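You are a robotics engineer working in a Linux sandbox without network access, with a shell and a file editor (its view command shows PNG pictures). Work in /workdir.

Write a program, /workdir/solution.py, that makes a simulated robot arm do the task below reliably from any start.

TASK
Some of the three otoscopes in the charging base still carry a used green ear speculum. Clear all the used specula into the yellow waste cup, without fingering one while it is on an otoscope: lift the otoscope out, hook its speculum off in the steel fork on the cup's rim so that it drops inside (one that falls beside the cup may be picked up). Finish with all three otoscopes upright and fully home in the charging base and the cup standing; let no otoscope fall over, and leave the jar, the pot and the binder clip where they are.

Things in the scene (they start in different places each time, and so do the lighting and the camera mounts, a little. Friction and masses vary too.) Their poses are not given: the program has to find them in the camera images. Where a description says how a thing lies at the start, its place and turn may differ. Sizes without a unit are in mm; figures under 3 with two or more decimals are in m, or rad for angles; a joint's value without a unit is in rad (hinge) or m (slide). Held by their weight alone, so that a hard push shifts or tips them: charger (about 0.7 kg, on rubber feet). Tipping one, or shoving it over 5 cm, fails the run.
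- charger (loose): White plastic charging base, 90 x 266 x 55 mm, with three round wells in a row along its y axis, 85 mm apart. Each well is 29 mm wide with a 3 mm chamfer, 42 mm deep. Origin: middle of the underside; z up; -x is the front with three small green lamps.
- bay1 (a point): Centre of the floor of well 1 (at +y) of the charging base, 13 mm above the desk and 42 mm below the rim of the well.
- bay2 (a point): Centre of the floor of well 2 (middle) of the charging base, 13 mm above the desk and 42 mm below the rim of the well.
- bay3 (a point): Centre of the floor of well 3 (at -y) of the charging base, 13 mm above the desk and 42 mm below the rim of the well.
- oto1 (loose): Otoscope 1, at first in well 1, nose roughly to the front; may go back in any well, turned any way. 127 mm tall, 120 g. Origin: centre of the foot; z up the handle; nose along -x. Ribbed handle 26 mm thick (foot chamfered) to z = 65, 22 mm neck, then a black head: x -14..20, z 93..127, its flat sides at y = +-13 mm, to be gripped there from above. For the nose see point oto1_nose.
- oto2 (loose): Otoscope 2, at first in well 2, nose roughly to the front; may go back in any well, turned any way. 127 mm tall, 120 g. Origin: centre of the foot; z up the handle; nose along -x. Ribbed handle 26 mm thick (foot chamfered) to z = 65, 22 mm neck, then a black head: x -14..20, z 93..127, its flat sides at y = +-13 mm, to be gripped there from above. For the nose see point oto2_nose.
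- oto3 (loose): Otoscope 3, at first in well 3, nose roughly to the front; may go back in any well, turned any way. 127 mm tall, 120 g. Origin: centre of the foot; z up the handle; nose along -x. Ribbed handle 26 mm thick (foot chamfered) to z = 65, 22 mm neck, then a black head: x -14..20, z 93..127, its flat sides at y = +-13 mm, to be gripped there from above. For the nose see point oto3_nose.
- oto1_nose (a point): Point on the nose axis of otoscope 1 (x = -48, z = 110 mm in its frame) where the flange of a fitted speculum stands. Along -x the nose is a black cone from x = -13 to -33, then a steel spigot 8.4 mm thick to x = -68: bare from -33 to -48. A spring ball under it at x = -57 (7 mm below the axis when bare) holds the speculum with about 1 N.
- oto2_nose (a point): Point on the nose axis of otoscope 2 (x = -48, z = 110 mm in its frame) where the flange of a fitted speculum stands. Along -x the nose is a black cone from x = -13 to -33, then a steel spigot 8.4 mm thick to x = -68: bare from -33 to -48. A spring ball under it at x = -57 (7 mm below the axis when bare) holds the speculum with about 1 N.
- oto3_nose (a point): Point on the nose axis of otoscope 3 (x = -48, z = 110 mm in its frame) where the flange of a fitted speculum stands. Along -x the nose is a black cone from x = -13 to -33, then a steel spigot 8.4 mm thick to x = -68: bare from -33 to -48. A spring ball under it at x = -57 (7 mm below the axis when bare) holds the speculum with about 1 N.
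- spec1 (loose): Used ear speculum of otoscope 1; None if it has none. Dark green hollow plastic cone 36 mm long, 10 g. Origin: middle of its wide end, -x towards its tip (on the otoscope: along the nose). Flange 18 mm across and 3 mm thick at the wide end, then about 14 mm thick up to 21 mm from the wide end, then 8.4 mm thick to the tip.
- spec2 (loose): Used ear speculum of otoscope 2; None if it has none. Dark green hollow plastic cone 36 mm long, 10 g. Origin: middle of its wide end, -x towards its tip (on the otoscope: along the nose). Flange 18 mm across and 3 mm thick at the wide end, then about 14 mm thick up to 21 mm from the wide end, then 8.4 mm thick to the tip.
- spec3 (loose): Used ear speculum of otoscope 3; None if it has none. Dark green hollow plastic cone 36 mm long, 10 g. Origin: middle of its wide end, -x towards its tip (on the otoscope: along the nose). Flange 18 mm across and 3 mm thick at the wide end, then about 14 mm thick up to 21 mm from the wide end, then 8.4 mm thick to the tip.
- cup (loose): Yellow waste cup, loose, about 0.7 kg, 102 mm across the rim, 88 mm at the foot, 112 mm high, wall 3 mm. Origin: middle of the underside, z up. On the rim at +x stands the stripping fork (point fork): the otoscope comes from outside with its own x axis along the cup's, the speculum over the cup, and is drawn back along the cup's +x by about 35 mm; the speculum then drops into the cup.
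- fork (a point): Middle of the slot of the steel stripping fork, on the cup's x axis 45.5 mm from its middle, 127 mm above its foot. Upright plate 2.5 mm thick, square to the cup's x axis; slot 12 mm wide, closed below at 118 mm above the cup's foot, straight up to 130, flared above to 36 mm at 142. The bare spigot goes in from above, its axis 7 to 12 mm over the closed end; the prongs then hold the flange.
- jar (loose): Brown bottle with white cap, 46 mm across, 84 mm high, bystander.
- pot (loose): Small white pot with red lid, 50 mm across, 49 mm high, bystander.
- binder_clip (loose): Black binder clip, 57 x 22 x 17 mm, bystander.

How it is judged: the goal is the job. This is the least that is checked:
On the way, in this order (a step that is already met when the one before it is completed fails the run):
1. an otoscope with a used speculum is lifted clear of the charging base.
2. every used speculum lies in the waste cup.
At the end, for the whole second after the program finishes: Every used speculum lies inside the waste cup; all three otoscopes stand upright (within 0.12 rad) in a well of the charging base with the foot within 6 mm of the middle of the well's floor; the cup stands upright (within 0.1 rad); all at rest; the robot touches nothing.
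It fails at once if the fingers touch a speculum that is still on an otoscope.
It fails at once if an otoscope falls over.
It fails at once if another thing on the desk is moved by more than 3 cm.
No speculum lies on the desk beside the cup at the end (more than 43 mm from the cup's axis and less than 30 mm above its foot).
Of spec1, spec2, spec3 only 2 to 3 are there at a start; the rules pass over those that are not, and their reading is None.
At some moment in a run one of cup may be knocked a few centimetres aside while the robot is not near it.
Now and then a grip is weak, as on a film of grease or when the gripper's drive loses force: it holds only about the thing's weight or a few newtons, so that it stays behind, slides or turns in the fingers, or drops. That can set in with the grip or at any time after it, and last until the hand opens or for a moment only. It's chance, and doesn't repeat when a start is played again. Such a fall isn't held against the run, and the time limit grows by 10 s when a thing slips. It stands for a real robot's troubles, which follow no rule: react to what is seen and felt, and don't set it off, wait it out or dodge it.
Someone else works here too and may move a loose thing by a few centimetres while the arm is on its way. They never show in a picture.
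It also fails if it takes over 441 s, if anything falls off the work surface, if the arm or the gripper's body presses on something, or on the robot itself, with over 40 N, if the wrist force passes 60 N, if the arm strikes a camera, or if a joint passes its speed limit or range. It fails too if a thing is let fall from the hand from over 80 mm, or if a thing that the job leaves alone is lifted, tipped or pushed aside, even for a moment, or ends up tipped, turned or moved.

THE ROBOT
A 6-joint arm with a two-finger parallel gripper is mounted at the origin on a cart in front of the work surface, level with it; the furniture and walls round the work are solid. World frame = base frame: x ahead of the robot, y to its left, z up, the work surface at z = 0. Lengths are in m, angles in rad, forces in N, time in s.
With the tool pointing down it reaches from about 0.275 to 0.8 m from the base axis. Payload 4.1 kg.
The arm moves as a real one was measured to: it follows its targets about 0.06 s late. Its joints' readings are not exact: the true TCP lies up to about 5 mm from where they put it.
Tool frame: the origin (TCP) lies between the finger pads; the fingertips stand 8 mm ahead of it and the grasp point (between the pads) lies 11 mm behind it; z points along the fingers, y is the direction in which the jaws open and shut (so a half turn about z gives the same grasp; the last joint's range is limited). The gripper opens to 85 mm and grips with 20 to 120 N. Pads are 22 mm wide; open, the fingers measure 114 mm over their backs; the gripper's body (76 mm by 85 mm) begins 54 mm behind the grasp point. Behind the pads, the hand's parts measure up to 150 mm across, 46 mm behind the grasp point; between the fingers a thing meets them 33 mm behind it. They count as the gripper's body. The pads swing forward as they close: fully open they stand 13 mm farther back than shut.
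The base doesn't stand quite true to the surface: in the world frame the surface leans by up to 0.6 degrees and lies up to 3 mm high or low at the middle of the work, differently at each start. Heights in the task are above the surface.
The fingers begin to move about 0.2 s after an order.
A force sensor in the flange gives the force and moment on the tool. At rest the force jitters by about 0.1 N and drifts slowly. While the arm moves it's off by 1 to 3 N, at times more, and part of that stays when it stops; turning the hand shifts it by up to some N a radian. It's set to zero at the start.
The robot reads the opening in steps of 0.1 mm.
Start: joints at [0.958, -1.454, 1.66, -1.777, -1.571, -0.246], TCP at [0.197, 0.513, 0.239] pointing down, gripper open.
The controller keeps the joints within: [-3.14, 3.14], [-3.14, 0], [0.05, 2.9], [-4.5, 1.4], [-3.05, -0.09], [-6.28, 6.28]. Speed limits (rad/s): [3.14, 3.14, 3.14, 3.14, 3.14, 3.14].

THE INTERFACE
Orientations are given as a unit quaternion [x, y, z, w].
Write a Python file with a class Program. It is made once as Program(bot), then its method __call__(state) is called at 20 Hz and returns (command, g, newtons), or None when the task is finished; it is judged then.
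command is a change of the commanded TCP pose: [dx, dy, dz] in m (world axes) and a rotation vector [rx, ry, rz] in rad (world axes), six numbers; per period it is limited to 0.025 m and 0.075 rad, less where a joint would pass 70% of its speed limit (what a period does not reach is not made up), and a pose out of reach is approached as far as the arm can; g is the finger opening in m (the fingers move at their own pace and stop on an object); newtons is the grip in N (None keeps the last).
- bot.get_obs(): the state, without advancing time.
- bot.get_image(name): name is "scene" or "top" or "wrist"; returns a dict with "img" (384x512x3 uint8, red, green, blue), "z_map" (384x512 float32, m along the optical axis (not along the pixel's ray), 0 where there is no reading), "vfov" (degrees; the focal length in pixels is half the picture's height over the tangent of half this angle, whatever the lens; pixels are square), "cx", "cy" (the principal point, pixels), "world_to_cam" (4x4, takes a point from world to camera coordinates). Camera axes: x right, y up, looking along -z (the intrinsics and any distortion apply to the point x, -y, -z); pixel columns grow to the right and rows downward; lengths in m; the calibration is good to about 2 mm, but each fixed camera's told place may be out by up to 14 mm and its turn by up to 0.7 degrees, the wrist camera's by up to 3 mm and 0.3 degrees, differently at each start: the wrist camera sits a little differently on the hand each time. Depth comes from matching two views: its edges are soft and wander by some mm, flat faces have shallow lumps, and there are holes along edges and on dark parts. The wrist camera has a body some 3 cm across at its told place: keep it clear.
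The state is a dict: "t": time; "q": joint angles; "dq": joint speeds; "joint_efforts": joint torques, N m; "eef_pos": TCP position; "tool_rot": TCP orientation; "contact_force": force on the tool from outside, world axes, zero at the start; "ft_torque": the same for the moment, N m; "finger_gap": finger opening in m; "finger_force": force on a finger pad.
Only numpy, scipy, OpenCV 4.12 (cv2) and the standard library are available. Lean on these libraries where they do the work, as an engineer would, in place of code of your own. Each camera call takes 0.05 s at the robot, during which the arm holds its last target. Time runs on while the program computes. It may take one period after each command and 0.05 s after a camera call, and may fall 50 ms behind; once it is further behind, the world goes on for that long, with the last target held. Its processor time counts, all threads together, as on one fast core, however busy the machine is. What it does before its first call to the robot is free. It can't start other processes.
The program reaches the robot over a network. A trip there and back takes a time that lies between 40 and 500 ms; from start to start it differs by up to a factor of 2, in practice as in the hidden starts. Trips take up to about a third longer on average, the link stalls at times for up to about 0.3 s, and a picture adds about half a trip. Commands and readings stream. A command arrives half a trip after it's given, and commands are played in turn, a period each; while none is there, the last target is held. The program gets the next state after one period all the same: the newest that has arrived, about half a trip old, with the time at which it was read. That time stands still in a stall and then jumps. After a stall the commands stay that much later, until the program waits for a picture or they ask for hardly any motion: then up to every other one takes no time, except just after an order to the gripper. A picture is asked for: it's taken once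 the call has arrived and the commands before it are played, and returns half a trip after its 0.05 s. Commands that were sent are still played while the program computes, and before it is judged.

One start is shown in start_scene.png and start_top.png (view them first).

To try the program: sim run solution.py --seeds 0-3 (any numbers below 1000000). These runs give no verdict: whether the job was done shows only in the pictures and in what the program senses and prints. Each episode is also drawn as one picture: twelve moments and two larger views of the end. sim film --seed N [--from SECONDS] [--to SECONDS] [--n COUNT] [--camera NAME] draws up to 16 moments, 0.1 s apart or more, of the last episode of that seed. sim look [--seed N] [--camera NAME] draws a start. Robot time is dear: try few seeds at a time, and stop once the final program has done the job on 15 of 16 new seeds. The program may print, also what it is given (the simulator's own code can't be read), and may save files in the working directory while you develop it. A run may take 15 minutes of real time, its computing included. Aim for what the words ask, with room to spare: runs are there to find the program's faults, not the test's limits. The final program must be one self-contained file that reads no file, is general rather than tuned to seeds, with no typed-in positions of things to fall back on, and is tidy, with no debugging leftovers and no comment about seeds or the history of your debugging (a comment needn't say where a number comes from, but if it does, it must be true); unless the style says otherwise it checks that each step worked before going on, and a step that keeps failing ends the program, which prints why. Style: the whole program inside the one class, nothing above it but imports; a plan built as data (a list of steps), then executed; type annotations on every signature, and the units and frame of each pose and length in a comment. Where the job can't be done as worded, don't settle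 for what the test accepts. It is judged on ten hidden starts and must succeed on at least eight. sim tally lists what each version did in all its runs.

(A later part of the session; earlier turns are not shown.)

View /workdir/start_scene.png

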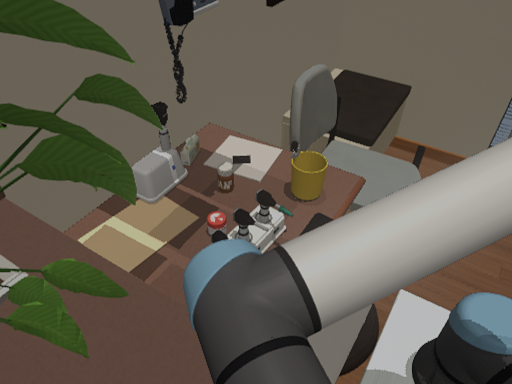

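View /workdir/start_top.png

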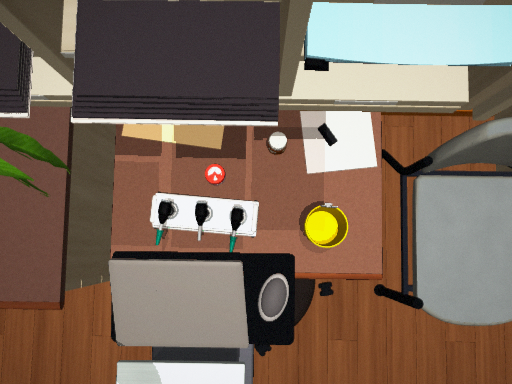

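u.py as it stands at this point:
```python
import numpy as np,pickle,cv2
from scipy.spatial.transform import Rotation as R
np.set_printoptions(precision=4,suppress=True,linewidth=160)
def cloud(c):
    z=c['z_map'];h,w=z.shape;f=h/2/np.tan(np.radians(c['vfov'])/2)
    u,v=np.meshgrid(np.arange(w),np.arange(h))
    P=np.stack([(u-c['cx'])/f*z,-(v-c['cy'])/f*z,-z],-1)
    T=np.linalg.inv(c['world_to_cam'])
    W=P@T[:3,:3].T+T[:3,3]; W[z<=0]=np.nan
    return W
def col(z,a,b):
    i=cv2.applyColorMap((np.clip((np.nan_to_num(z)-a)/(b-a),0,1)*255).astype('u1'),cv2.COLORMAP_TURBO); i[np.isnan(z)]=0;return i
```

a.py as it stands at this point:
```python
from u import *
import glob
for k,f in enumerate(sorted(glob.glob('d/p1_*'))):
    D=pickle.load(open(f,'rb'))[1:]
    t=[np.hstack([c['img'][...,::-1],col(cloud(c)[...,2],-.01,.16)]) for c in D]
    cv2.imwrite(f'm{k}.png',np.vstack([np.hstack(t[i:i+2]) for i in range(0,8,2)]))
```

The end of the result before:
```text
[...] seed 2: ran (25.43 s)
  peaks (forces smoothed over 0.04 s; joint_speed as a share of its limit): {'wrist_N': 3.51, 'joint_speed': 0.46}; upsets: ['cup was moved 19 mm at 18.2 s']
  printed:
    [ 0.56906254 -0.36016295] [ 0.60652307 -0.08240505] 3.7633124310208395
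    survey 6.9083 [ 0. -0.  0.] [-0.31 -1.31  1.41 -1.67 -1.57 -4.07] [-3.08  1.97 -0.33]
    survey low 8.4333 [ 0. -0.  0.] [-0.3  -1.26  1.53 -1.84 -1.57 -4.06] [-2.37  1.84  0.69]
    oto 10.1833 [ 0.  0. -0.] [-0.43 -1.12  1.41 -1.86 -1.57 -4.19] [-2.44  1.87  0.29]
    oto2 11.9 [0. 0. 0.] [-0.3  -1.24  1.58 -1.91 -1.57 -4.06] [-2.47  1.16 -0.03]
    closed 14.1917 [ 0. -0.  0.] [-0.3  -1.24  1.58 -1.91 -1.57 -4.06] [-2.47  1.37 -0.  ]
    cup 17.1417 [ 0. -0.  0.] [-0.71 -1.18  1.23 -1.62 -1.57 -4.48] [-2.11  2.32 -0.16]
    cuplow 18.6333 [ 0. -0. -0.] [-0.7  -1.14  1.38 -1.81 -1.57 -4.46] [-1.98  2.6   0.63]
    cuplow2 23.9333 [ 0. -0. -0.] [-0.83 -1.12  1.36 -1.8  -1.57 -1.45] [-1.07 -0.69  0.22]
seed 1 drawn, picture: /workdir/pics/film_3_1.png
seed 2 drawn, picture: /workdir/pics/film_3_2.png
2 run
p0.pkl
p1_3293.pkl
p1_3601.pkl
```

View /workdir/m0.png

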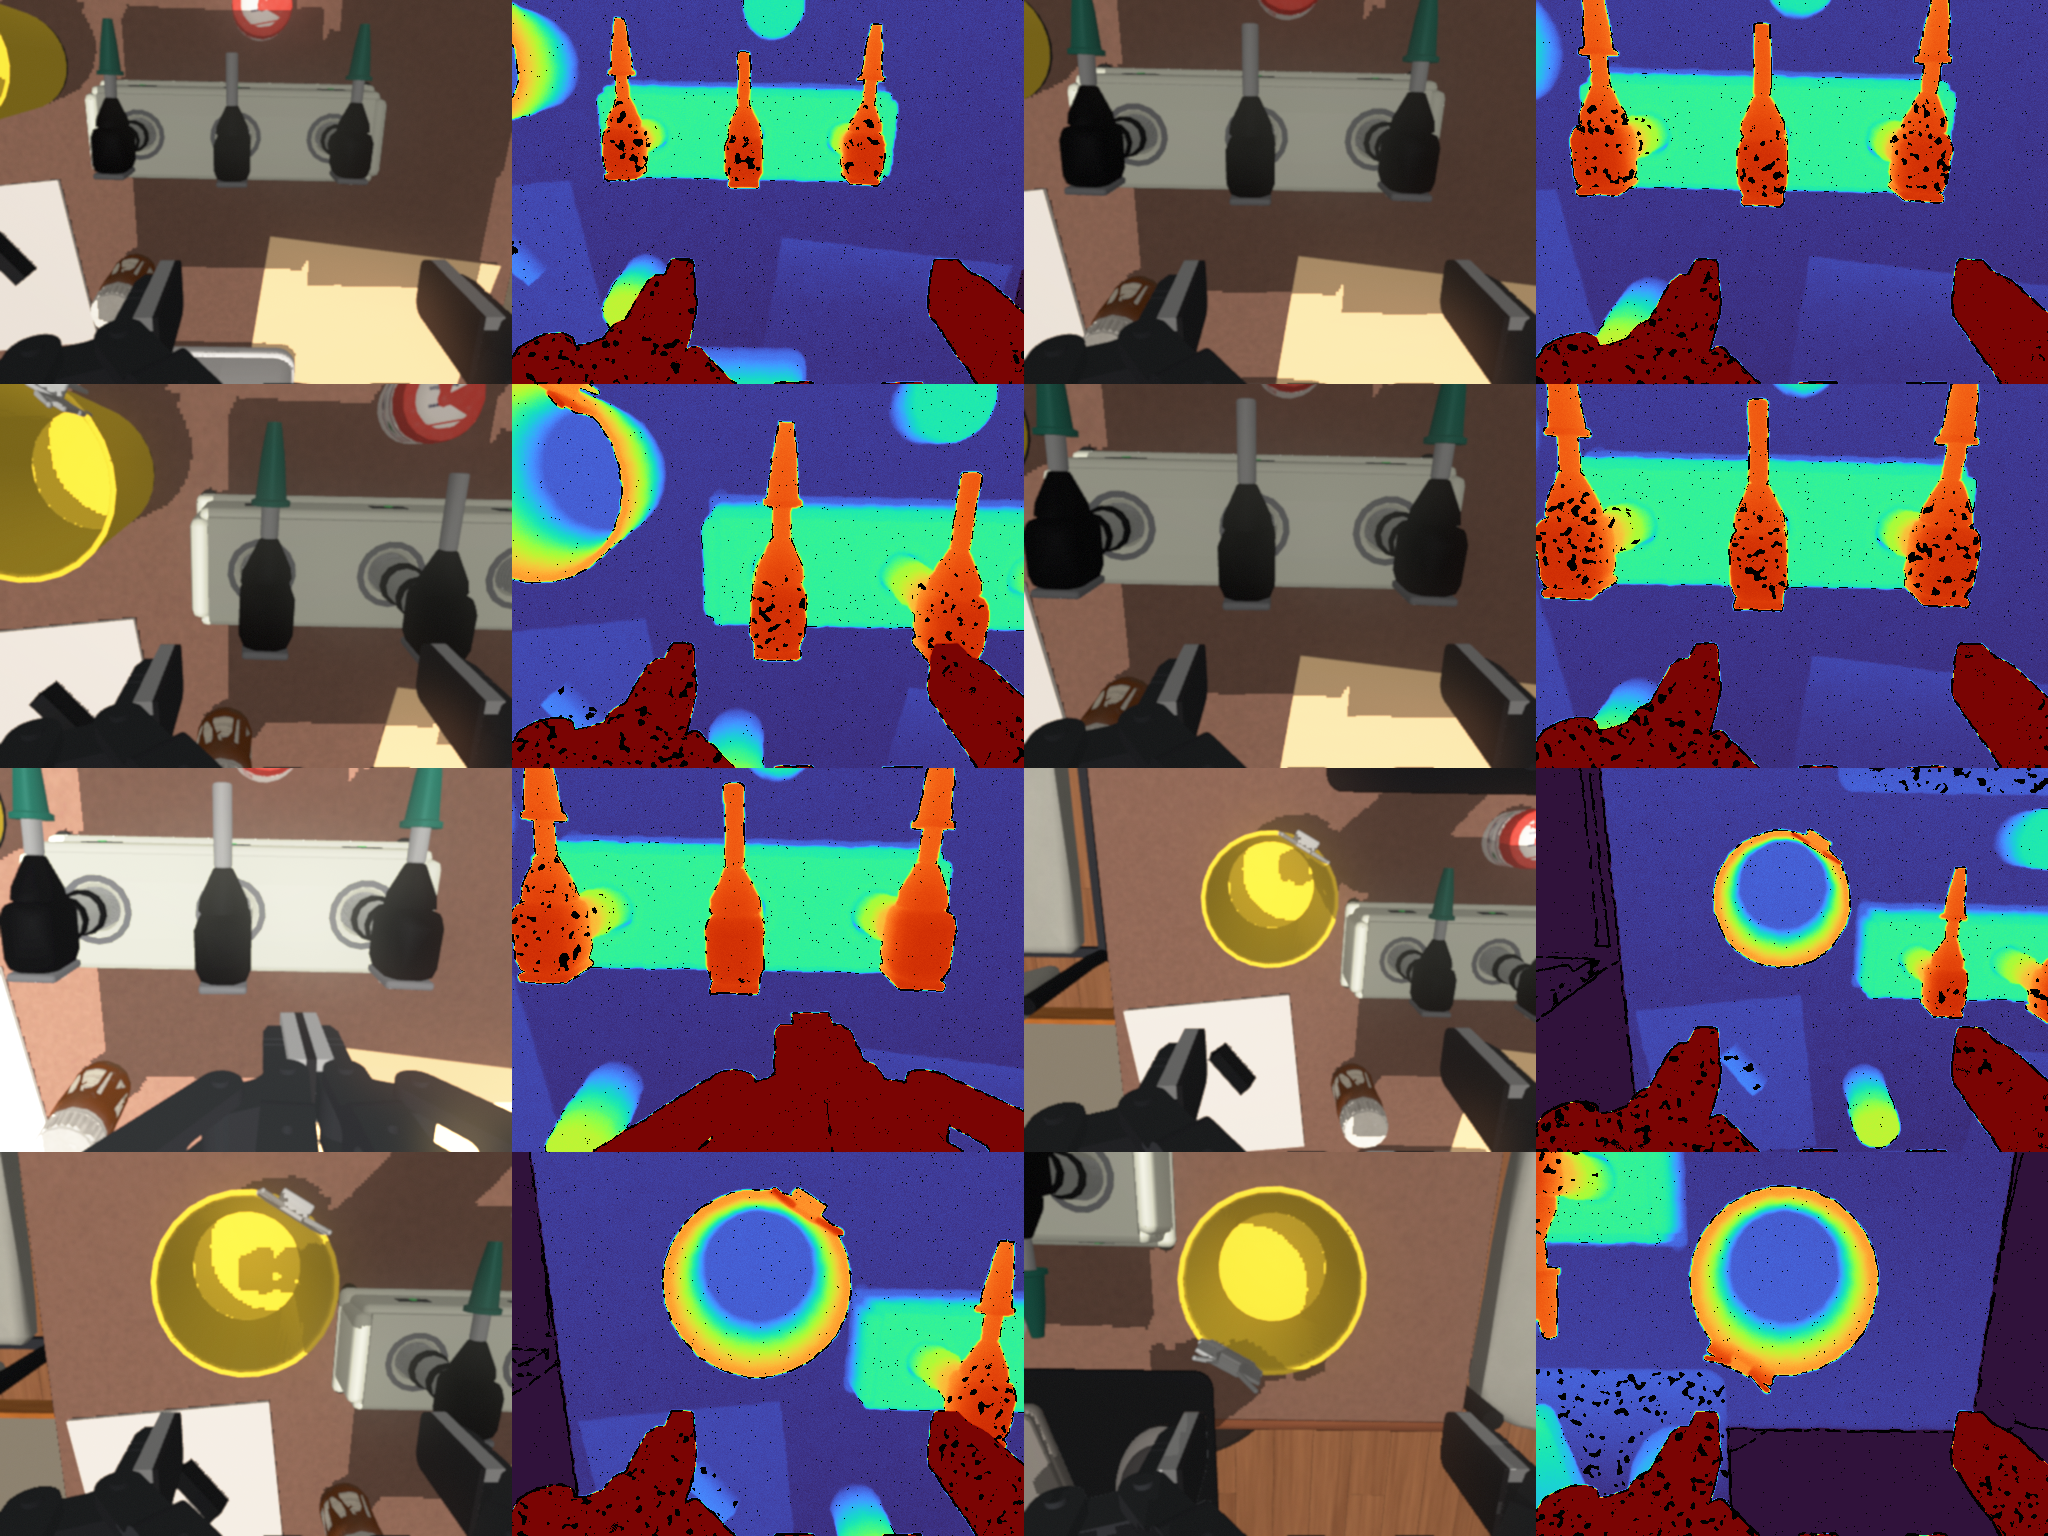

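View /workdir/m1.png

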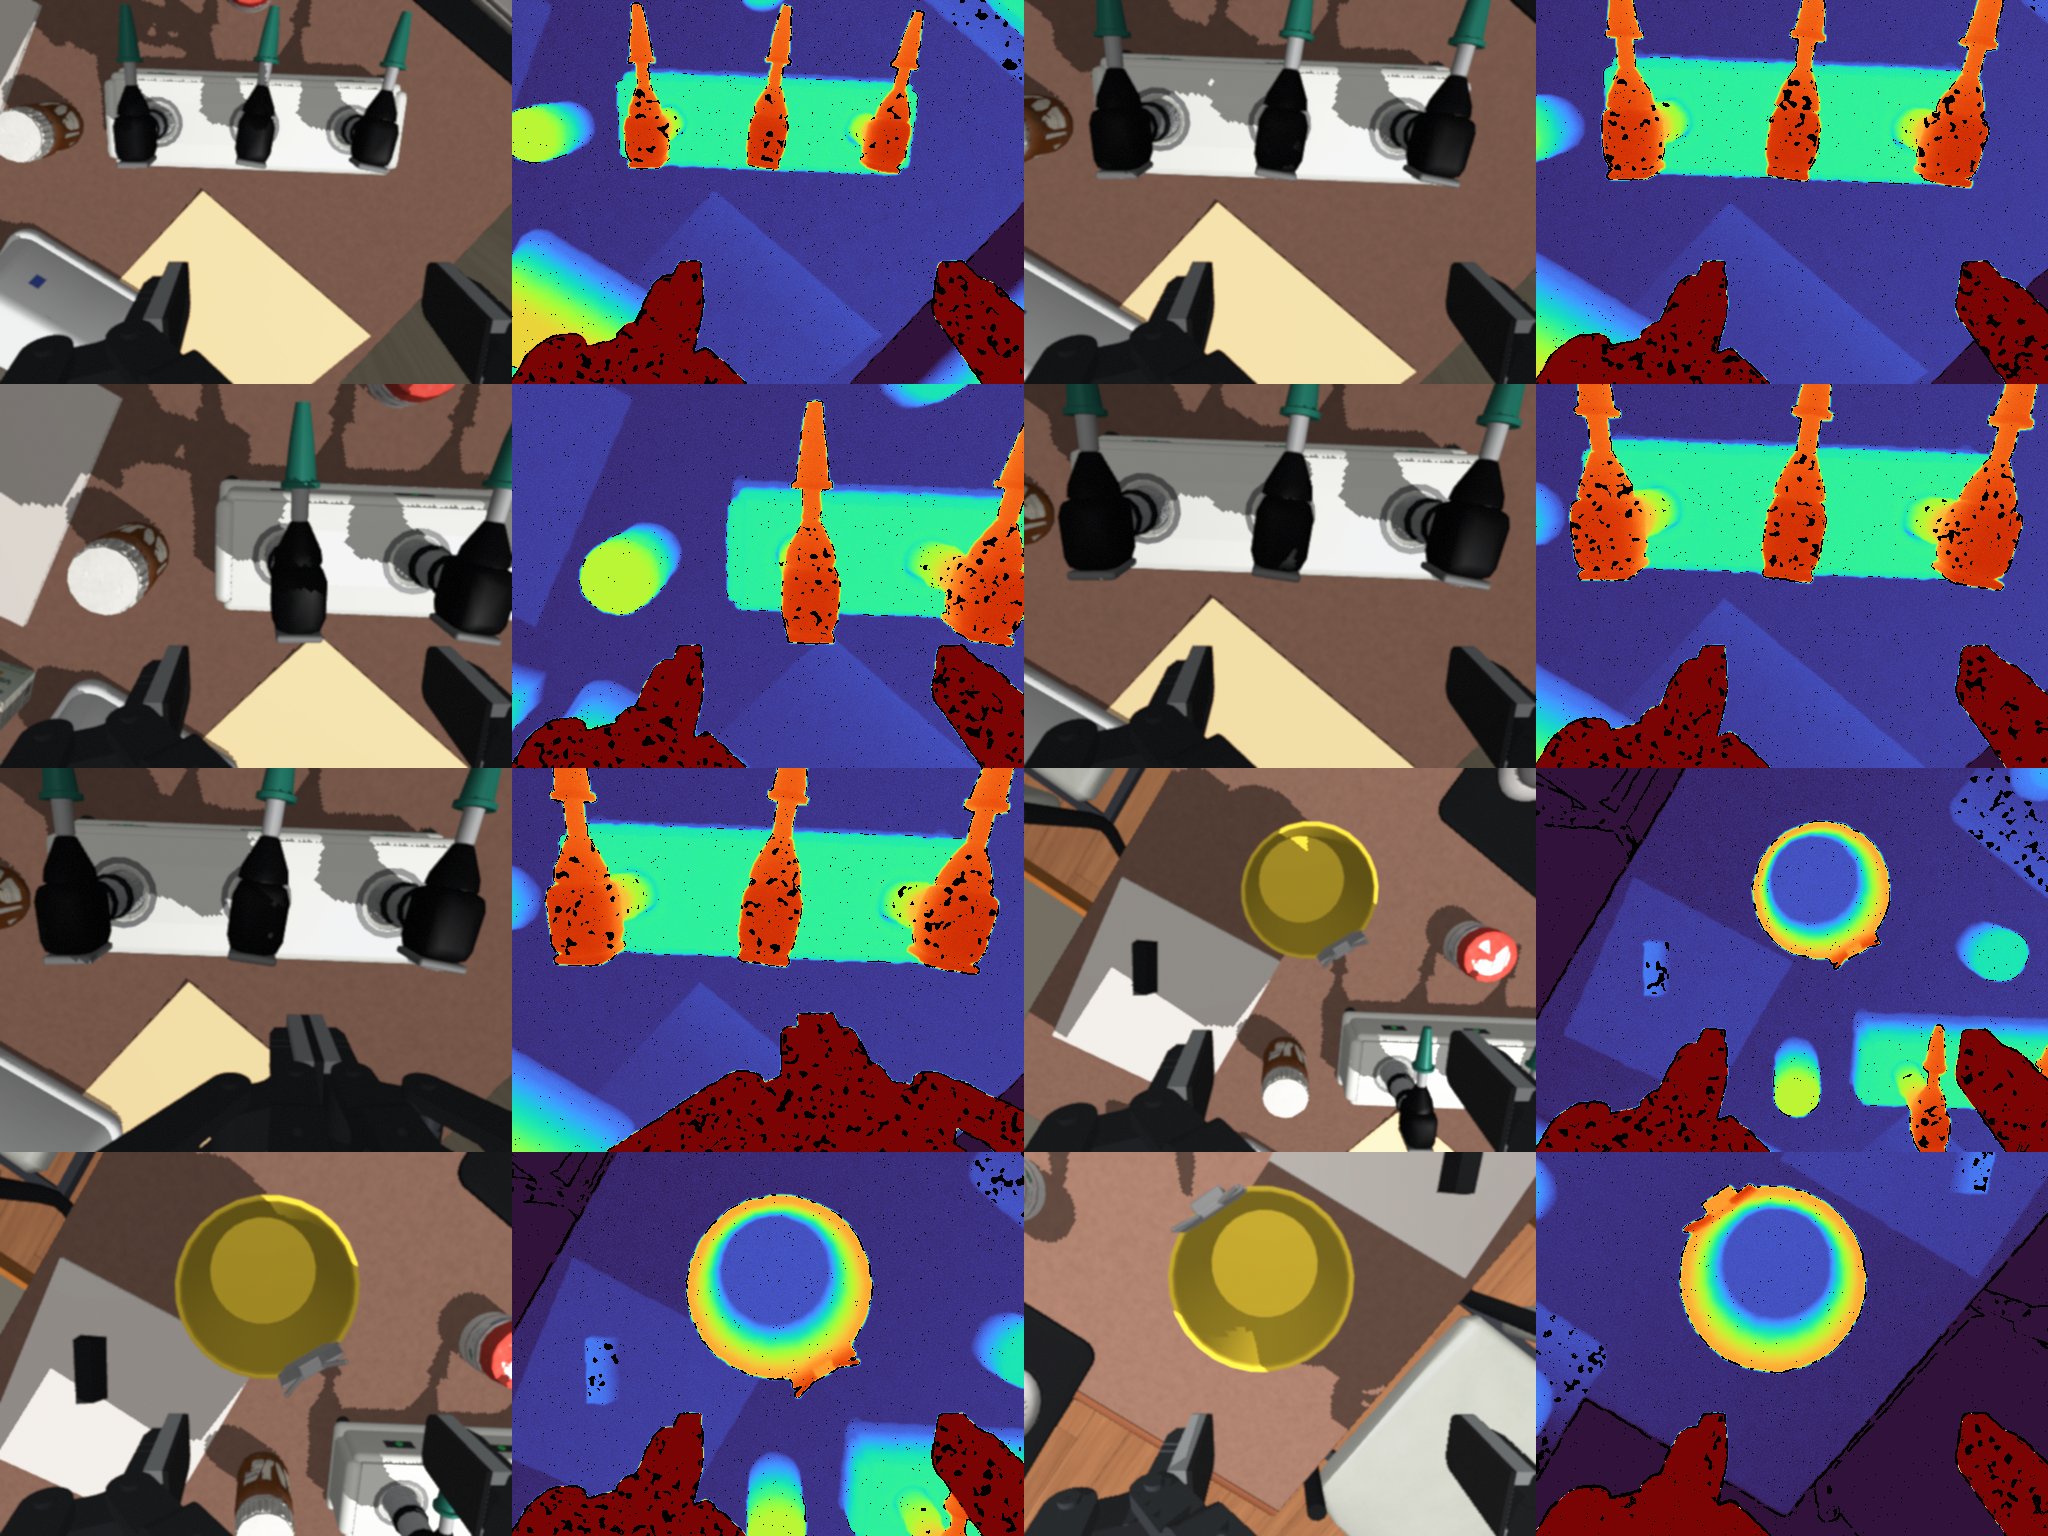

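```bash
cd /workdir; cat >> u.py <<'E'
def Tt(st):
    T=np.eye(4);T[:3,:3]=R.from_quat(st['tool_rot']).as_matrix();T[:3,3]=st['eef_pos'];return T
def plot(a,b,C,ra,rb,s=6000):
    im=np.full((int((rb[1]-rb[0])*s),int((ra[1]-ra[0])*s),3),255,'u1')
    for g in np.arange(np.ceil(ra[0]*100),ra[1]*100): x=int((g/100-ra[0])*s);im[:,x:x+1]=(255,200,200);cv2.putText(im,str(int(g*10)),(x,10),0,.35,(0,0,255))
    for g in np.arange(np.ceil(rb[0]*100),rb[1]*100): y=int((rb[1]-g/100)*s);im[y:y+1]=(255,200,200);cv2.putText(im,str(int(g*10)),(0,y),0,.35,(0,0,255))
    for x,y,c in zip(a,b,C): cv2.circle(im,(int((x-ra[0])*s),int((rb[1]-y)*s)),1,[int(v*.8) for v in c[::-1]],-1)
    return im
E
cat > a.py <<'E'
from u import *
import glob
from scipy.optimize import least_squares as ls
rows=[]
for k,f in enumerate(sorted(glob.glob('d/p1_*'))):
    D=pickle.load(open(f,'rb'))[1:]
    for c in D:
        W=cloud(c);hsv=cv2.cvtColor(c['img'],cv2.COLOR_RGB2HSV)
        m=(abs(W[...,2])<.008)&(hsv[...,0]<12)&(hsv[...,1]>50);P=W[m];t=c['st']['eef_pos']
        A=np.c_[P[:,:2]-t[:2],np.ones(len(P))];r=ls(lambda x:A@x-P[:,2],[0,0,0],loss='cauchy',f_scale=.001)
        h=W[...,2]-(W[...,:2]-t[:2])@r.x[:2]-r.x[2]
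        print(c['name'],r.x,np.std(r.fun).round(5),'top',np.median(h[abs(h-.055)<.004]).round(4),(np.linalg.inv(Tt(c['st']))@np.linalg.inv(c['world_to_cam']))[:3,3],c['vfov'])
        if 'cup' in c['name']:
            ye=(hsv[...,0]>20)&(hsv[...,0]<36)&(hsv[...,1]>130)&(h>.02)&(h<.1);ye=cv2.erode(ye.astype('u1'),np.ones((5,5)))>0;P=W[ye];H=h[ye]
            r=ls(lambda x:np.linalg.norm(P[:,:2]-x[:2],axis=1)-x[2]-x[3]*H,[*P.mean(0)[:2],.041,.06],loss='cauchy',f_scale=.001)
            rad=np.linalg.norm(W[...,:2]-r.x[:2],axis=-1)
            print('   cup',r.x,np.median(abs(r.fun)),'floor',np.median(h[rad<.03]),'rim',np.percentile(h[(abs(rad-.0495)<.001)&(h>.1)],[25,50,75]))
            if 'low' in c['name']:
                fk=(rad<.07)&(h>.12)&(h<.15);d=W[fk][:,:2].mean(0)-r.x[:2];d/=np.linalg.norm(d);print('   ',np.degrees(np.arctan2(d[1],d[0])))
                m=(rad<.07)&(h>.09)&(h<.16);Q=W[m][:,:2]-r.x[:2];x=Q@d;y=Q@[-d[1],d[0]];C=c['img'][m];s=x>.035
                rows.append(np.hstack([plot(y,x,C,(-.04,.04),(.01,.07)),plot(y[s],h[m][s],C[s],(-.04,.04),(.09,.15001))]))
        if c['name']=='closed':
            T=np.linalg.inv(Tt(c['st']));Q=W@T[:3,:3].T+T[:3,3];m=(Q[...,2]<.015)&(Q[...,2]>-.03);P=Q[m];C=c['img'][m]
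            rows.append(np.hstack([plot(P[:,1],P[:,0],C,(-.04,.04),(-.03,.03)),plot(P[:,1],P[:,2],C,(-.04,.04),(-.04,.02))]))
        if c['name']=='oto':
            T=np.linalg.inv(Tt(c['st']));Q=W@T[:3,:3].T+T[:3,3];m=(h>.1)&(h<.15)&(abs(Q[...,1]+.01)<.03);P=Q[m];C=c['img'][m]
            rows.append(cv2.resize(np.vstack([plot(P[:,0],P[:,1],C,(-.05,.11),(-.03,.01)),plot(P[:,0],h[m],C,(-.05,.11),(.11,.145))]),(960,360)))
cv2.imwrite('m.png',np.hstack([np.vstack(rows[:4]),np.vstack(rows[4:])]))
E
python3 a.py
```

View /workdir/m.png

View /workdir/pics/film_3_1.png

```text
survey [-0.0083 -0.0014 -0.0014] 0.00093 top 0.0552 [ 0.0714 -0.0193 -0.1354] 51.30674251700941
survey low [-0.0083 -0.0015 -0.0015] 0.00088 top 0.0552 [ 0.0714 -0.0193 -0.1355] 51.30674251700941
oto [-0.0079 -0.0012 -0.0011] 0.0009 top 0.0552 [ 0.0715 -0.0194 -0.1354] 51.30674251700941
oto2 [-0.0082 -0.0015 -0.0014] 0.0009 top 0.0552 [ 0.0714 -0.0193 -0.1354] 51.30674251700941
closed [-0.0082 -0.0015 -0.0014] 0.00091 top 0.0552 [ 0.0714 -0.0193 -0.1354] 51.30674251700941
cup [-0.0078 -0.0009 -0.0008] 0.00116 top 0.0551 [ 0.0714 -0.0193 -0.1354] 51.30674251700941
   cup [ 0.5161 -0.3321  0.0411  0.0526] 0.0002529340070432991 floor 0.3046377071646653 rim [0.1108 0.114  0.3335]
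cuplow [-0.0077 -0.0011 -0.0009] 0.00088 top 0.0551 [ 0.0714 -0.0193 -0.1354] 51.30674251700941
   cup [ 0.5155 -0.3315  0.0414  0.05  ] 0.00022363287088961008 floor 0.009345170739292294 rim [0.1115 0.1153 0.2498]
    149.84341819747291
cuplow2 [-0.0102  0.0029 -0.0003] 0.00094 top 0.055 [ 0.0714 -0.0193 -0.1354] 51.30674251700941
   cup [ 0.512  -0.3287  0.0418  0.0444] 0.0002350040245175395 floor 0.009253651762542982 rim [0.1112 0.1122 0.2435]
    150.08755442297388
survey [-0.0007  0.0091 -0.0015] 0.00104 top 0.0551 [ 0.0714 -0.0193 -0.1354] 51.30674251700941
survey low [-0.0007  0.0091 -0.0015] 0.00093 top 0.0552 [ 0.0714 -0.0193 -0.1354] 51.30674251700941
oto [-0.0002  0.0095 -0.0021] 0.00097 top 0.0551 [ 0.0715 -0.0193 -0.1355] 51.30674251700941
oto2 [-0.0007  0.0091 -0.0015] 0.0009 top 0.0552 [ 0.0714 -0.0193 -0.1355] 51.30674251700941
closed [-0.0007  0.0091 -0.0015] 0.00093 top 0.0552 [ 0.0714 -0.0193 -0.1354] 51.30674251700941
cup [-0.0001  0.0097 -0.0034] 0.00103 top 0.055 [ 0.0715 -0.0193 -0.1354] 51.30674251700941
   cup [ 0.5509 -0.3404  0.0418  0.044 ] 0.0002419546103004386 floor 0.009070475847100856 rim [0.1117 0.2997 0.316 ]
cuplow [-0.      0.0096 -0.0034] 0.00095 top 0.055 [ 0.0714 -0.0193 -0.1354] 51.30674251700941
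   cup [ 0.5672 -0.349   0.0416  0.0456] 0.00021959637113378046 floor 0.009105237342970833 rim [0.1111 0.1118 0.207 ]
    67.12930813853265
cuplow2 [ 0.0022  0.007  -0.004 ] 0.00086 top 0.0551 [ 0.0714 -0.0193 -0.1355] 51.30674251700941
   cup [ 0.5648 -0.3547  0.0413  0.0503] 0.0002351490511027244 floor 0.009392278143232438 rim [0.1113 0.1128 0.2501]
    66.87894970897597
```

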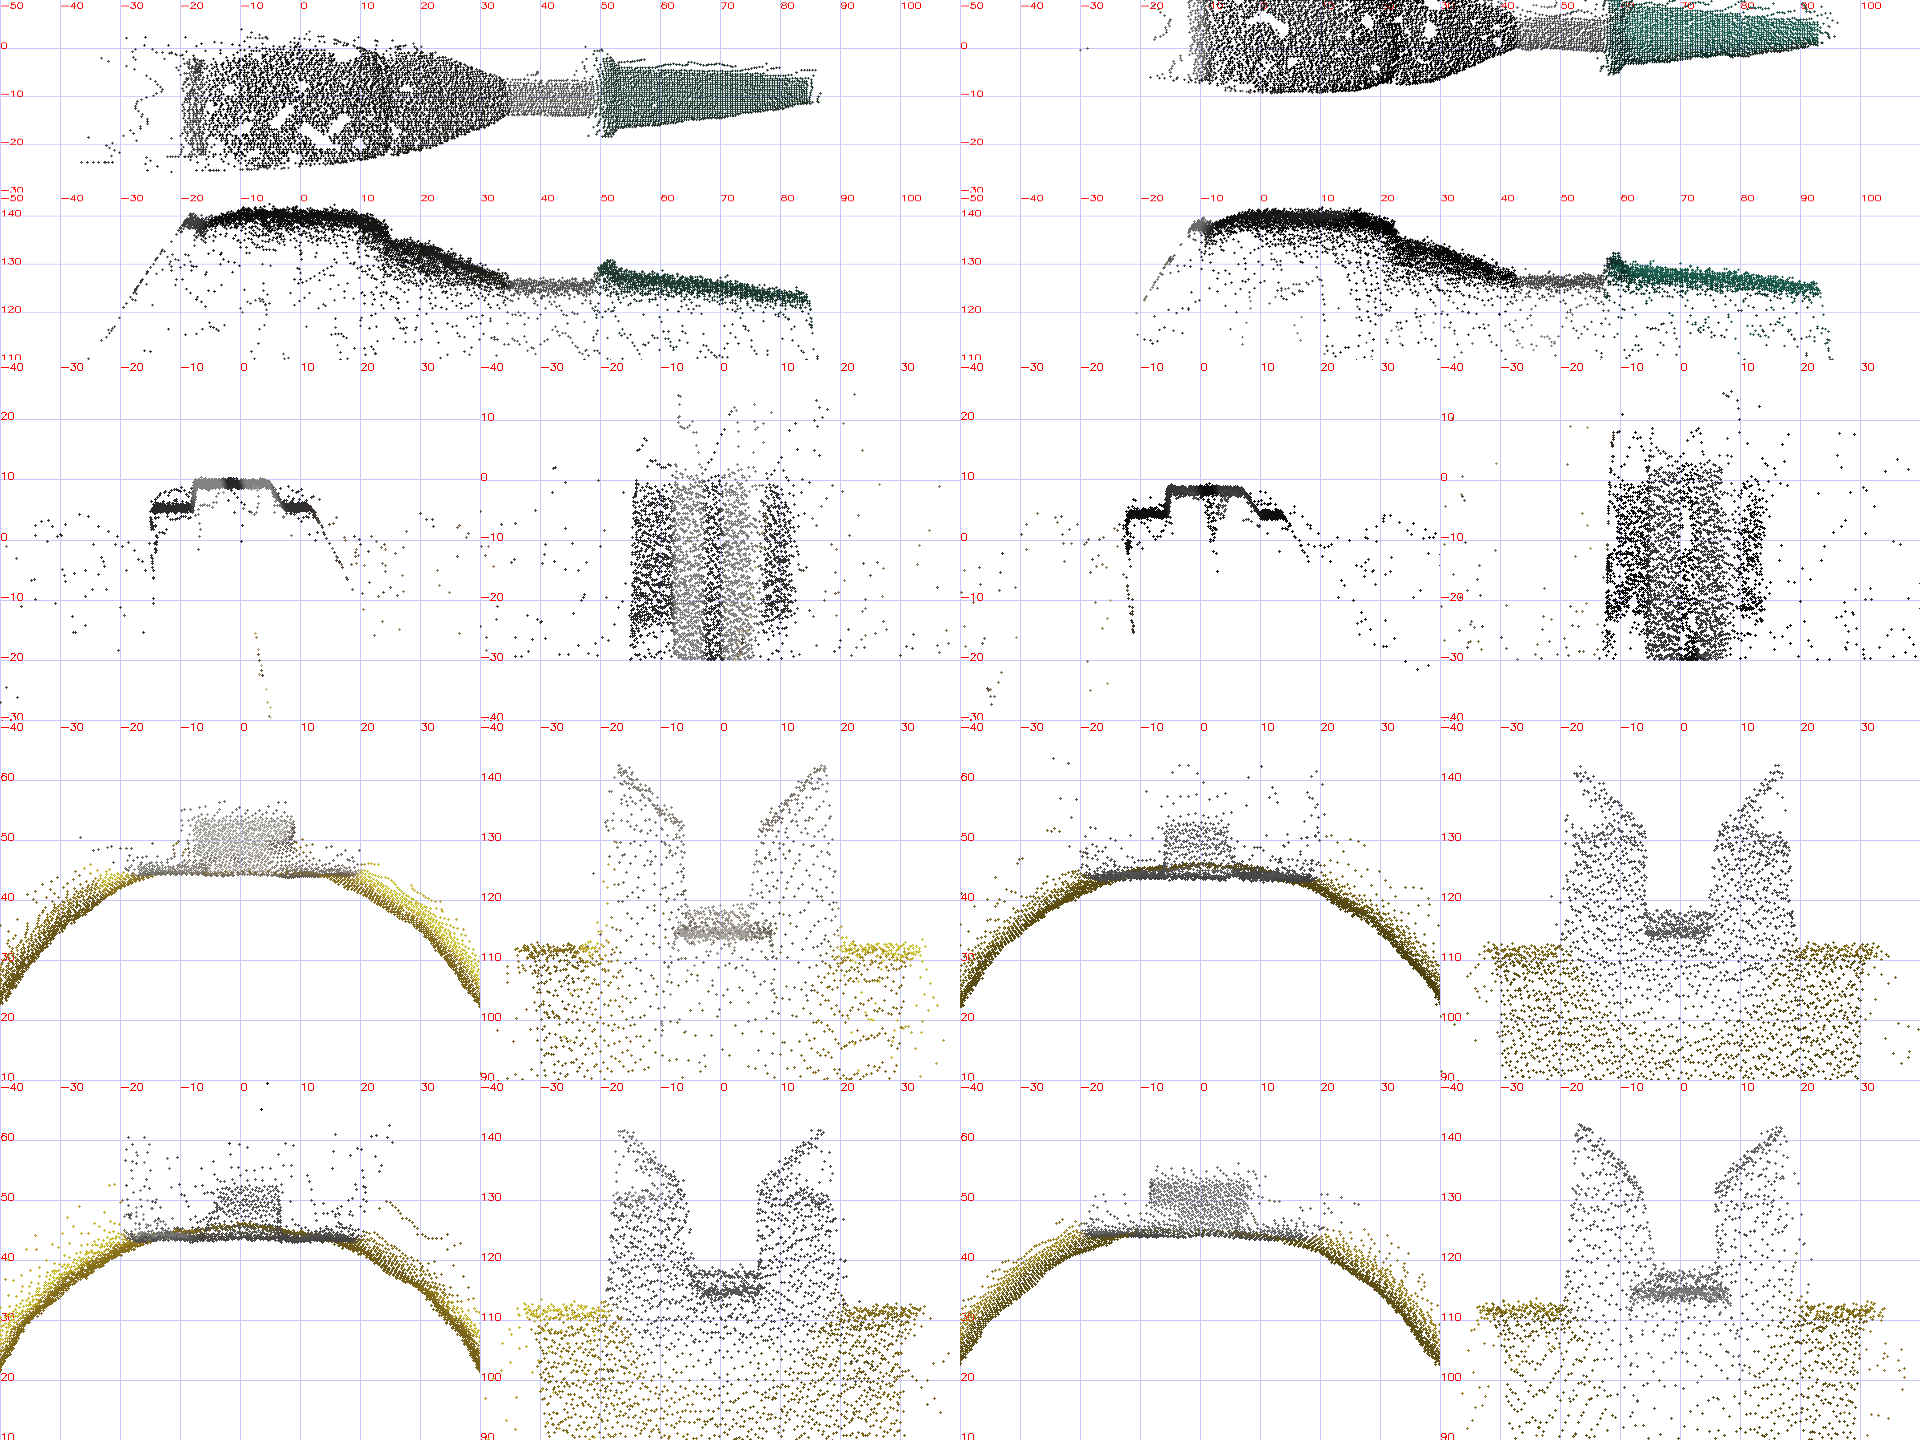

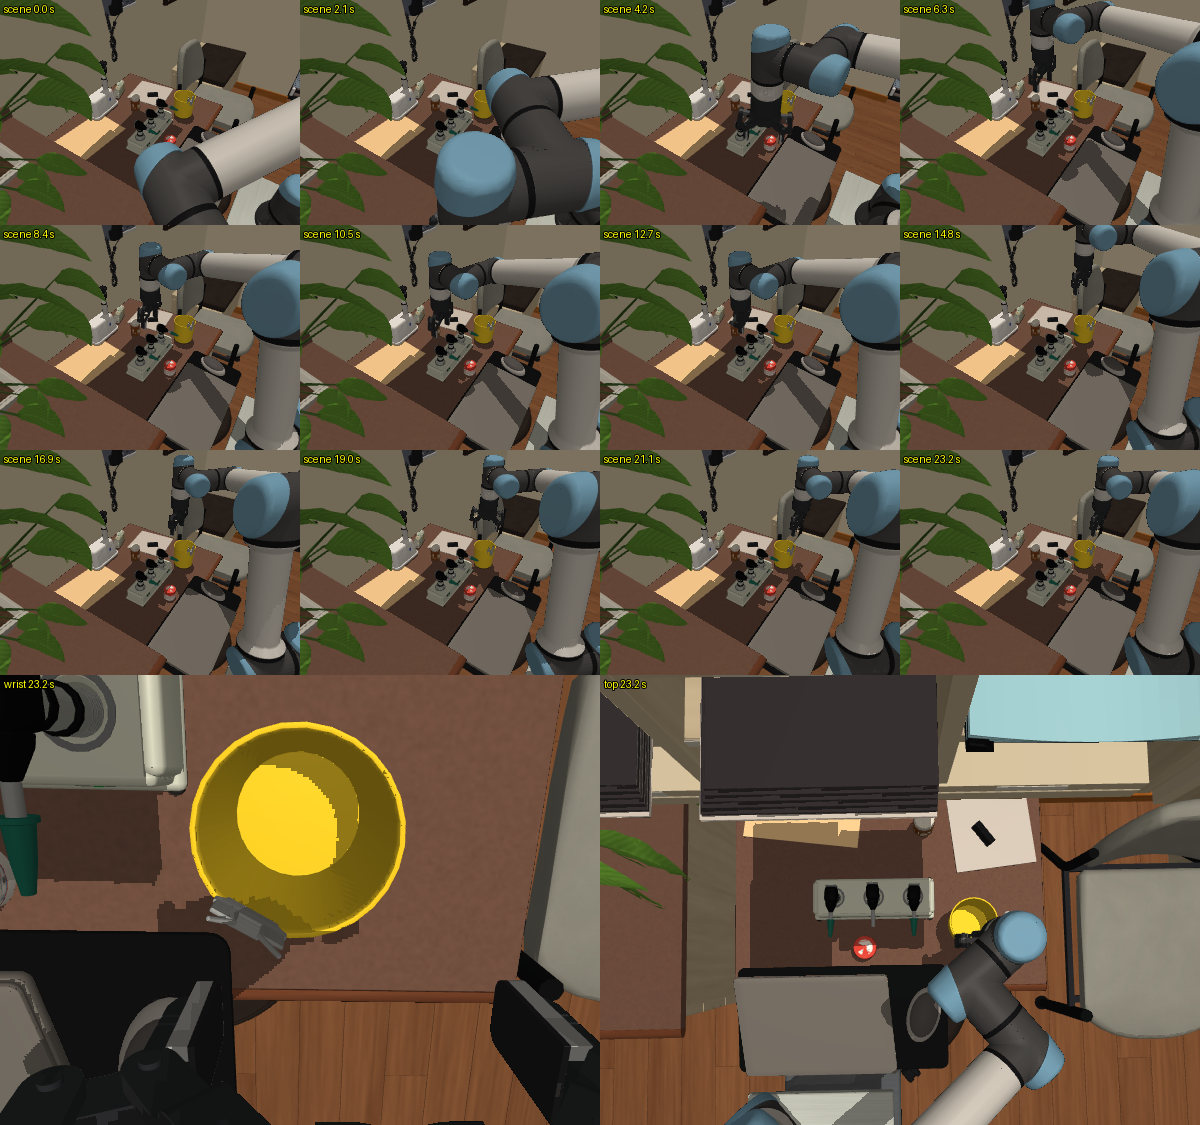

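```bash
cd /workdir; cat > a.py <<'E'
from u import *
import glob
from scipy import ndimage as nd
from scipy.optimize import least_squares as ls
D=pickle.load(open('d/p1_3293.pkl','rb'))
c=D[5];W=cloud(c);t=c['st']['eef_pos'];h=W[...,2]-(W[...,:2]-t[:2])@[-.0082,-.0015]+.0014
lab,n=nd.label((h>.06)&(h<.15));rows=[]
for i in range(1,n+1):
    m=lab==i
    if m.sum()<2000: continue
    P=np.c_[W[m][:,:2],h[m]];C=c['img'][m];top=P[P[:,2]>.124];o=top.mean(0);ax=np.linalg.svd(top[:,:2]-o[:2],full_matrices=False)[2][0];ax*=-np.sign(ax[0])
    x=(P[:,:2]-o[:2])@ax;y=(P[:,:2]-o[:2])@[-ax[1],ax[0]];z=P[:,2]
    x-=np.percentile(x[z>.137],99.5)-.0135
    rows.append(np.hstack([plot(x,z,C,(-.03,.09),(.06,.15)),plot(x,y,C,(-.03,.09),(-.045,.045)),plot(y[abs(x)<.008],z[abs(x)<.008],C[abs(x)<.008],(-.03,.03),(.06,.15))]))
    if len(rows)==1 or 1:
      for x0 in np.r_[np.arange(-18,36,3),40,50,60]/1e3:
        s=(abs(x-x0)<.001)&(z>.122)
        if s.sum()<10: continue
        yc=np.median(y[s]);print(int(x0*1e3),((np.median(z[s&(abs(y-yc)<.002)])-.123)*1e3).round(1),(np.diff(np.percentile(y[s],[1,99]))*500).round(1),end=' | ')
      print()
cv2.imwrite('m.png',np.vstack(rows))
for c in D[1:2]+D[5:8]+D[:1]:
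    hsv=cv2.cvtColor(c['img'],cv2.COLOR_RGB2HSV);W=cloud(c);z=W[...,2]
    for n,m in (('green',(hsv[...,0]>65)&(hsv[...,0]<95)&(hsv[...,1]>90)&(z>.11)&(z<.14)&(hsv[...,2]>25)),('yel',(hsv[...,0]>18)&(hsv[...,0]<40)&(hsv[...,1]>110)&(z>.02)&(z<.11)),('desk',(abs(z)<.004))):
        if m.any():print(c['name'],n,np.percentile(hsv[m],[3,50,97],axis=0).T.tolist())
E
python3 a.py
```

View /workdir/m.png

```text
-18 15.4 [11.9] | -15 15.7 [10.7] | -12 16.9 [11.5] | -9 17.7 [12.6] | -6 17.3 [13.] | -3 16.8 [15.4] | 0 17.0 [11.3] | 3 16.6 [11.8] | 6 16.9 [11.5] | 9 16.1 [11.9] | 12 15.0 [12.2] | 15 10.3 [10.1] | 18 10.0 [9.3] | 21 9.4 [9.4] | 24 7.9 [8.1] | 27 6.1 [7.] | 30 4.4 [5.9] | 33 3.9 [3.9] | 40 2.5 [3.4] | 50 5.8 [7.5] | 60 3.5 [5.8] | 
-18 15.7 [11.1] | -15 16.2 [11.7] | -12 17.3 [14.7] | -9 17.3 [12.5] | -6 17.5 [14.6] | -3 17.1 [11.5] | 0 17.3 [12.7] | 3 17.1 [11.6] | 6 17.1 [11.9] | 9 16.2 [13.5] | 12 14.9 [11.1] | 15 11.0 [9.5] | 18 10.3 [9.5] | 21 9.4 [9.4] | 24 8.0 [8.5] | 27 6.5 [7.1] | 30 5.0 [5.9] | 33 3.7 [4.7] | 40 2.6 [3.6] | 50 5.7 [7.6] | 60 3.6 [5.1] | 
-18 14.9 [10.4] | -15 15.2 [11.2] | -12 16.7 [11.3] | -9 17.1 [12.9] | -6 17.2 [12.5] | -3 17.3 [12.4] | 0 17.1 [12.5] | 3 17.2 [12.5] | 6 17.1 [12.3] | 9 16.6 [12.] | 12 15.4 [11.3] | 15 11.9 [10.5] | 18 11.3 [10.8] | 21 10.6 [10.2] | 24 9.0 [8.6] | 27 7.5 [7.3] | 30 6.5 [5.9] | 33 5.0 [4.5] | 40 4.1 [3.6] | 50 4.0 [3.2] | 60 4.1 [3.2] | 
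Traceback (most recent call last):
  File "/workdir/a.py", line 13, in <module>
    x-=np.percentile(x[z>.137],99.5)-.0135
       ~~~~~~~~~~~~~^^^^^^^^^^^^^^^^
IndexError: index -1 is out of bounds for axis 0 with size 0
```

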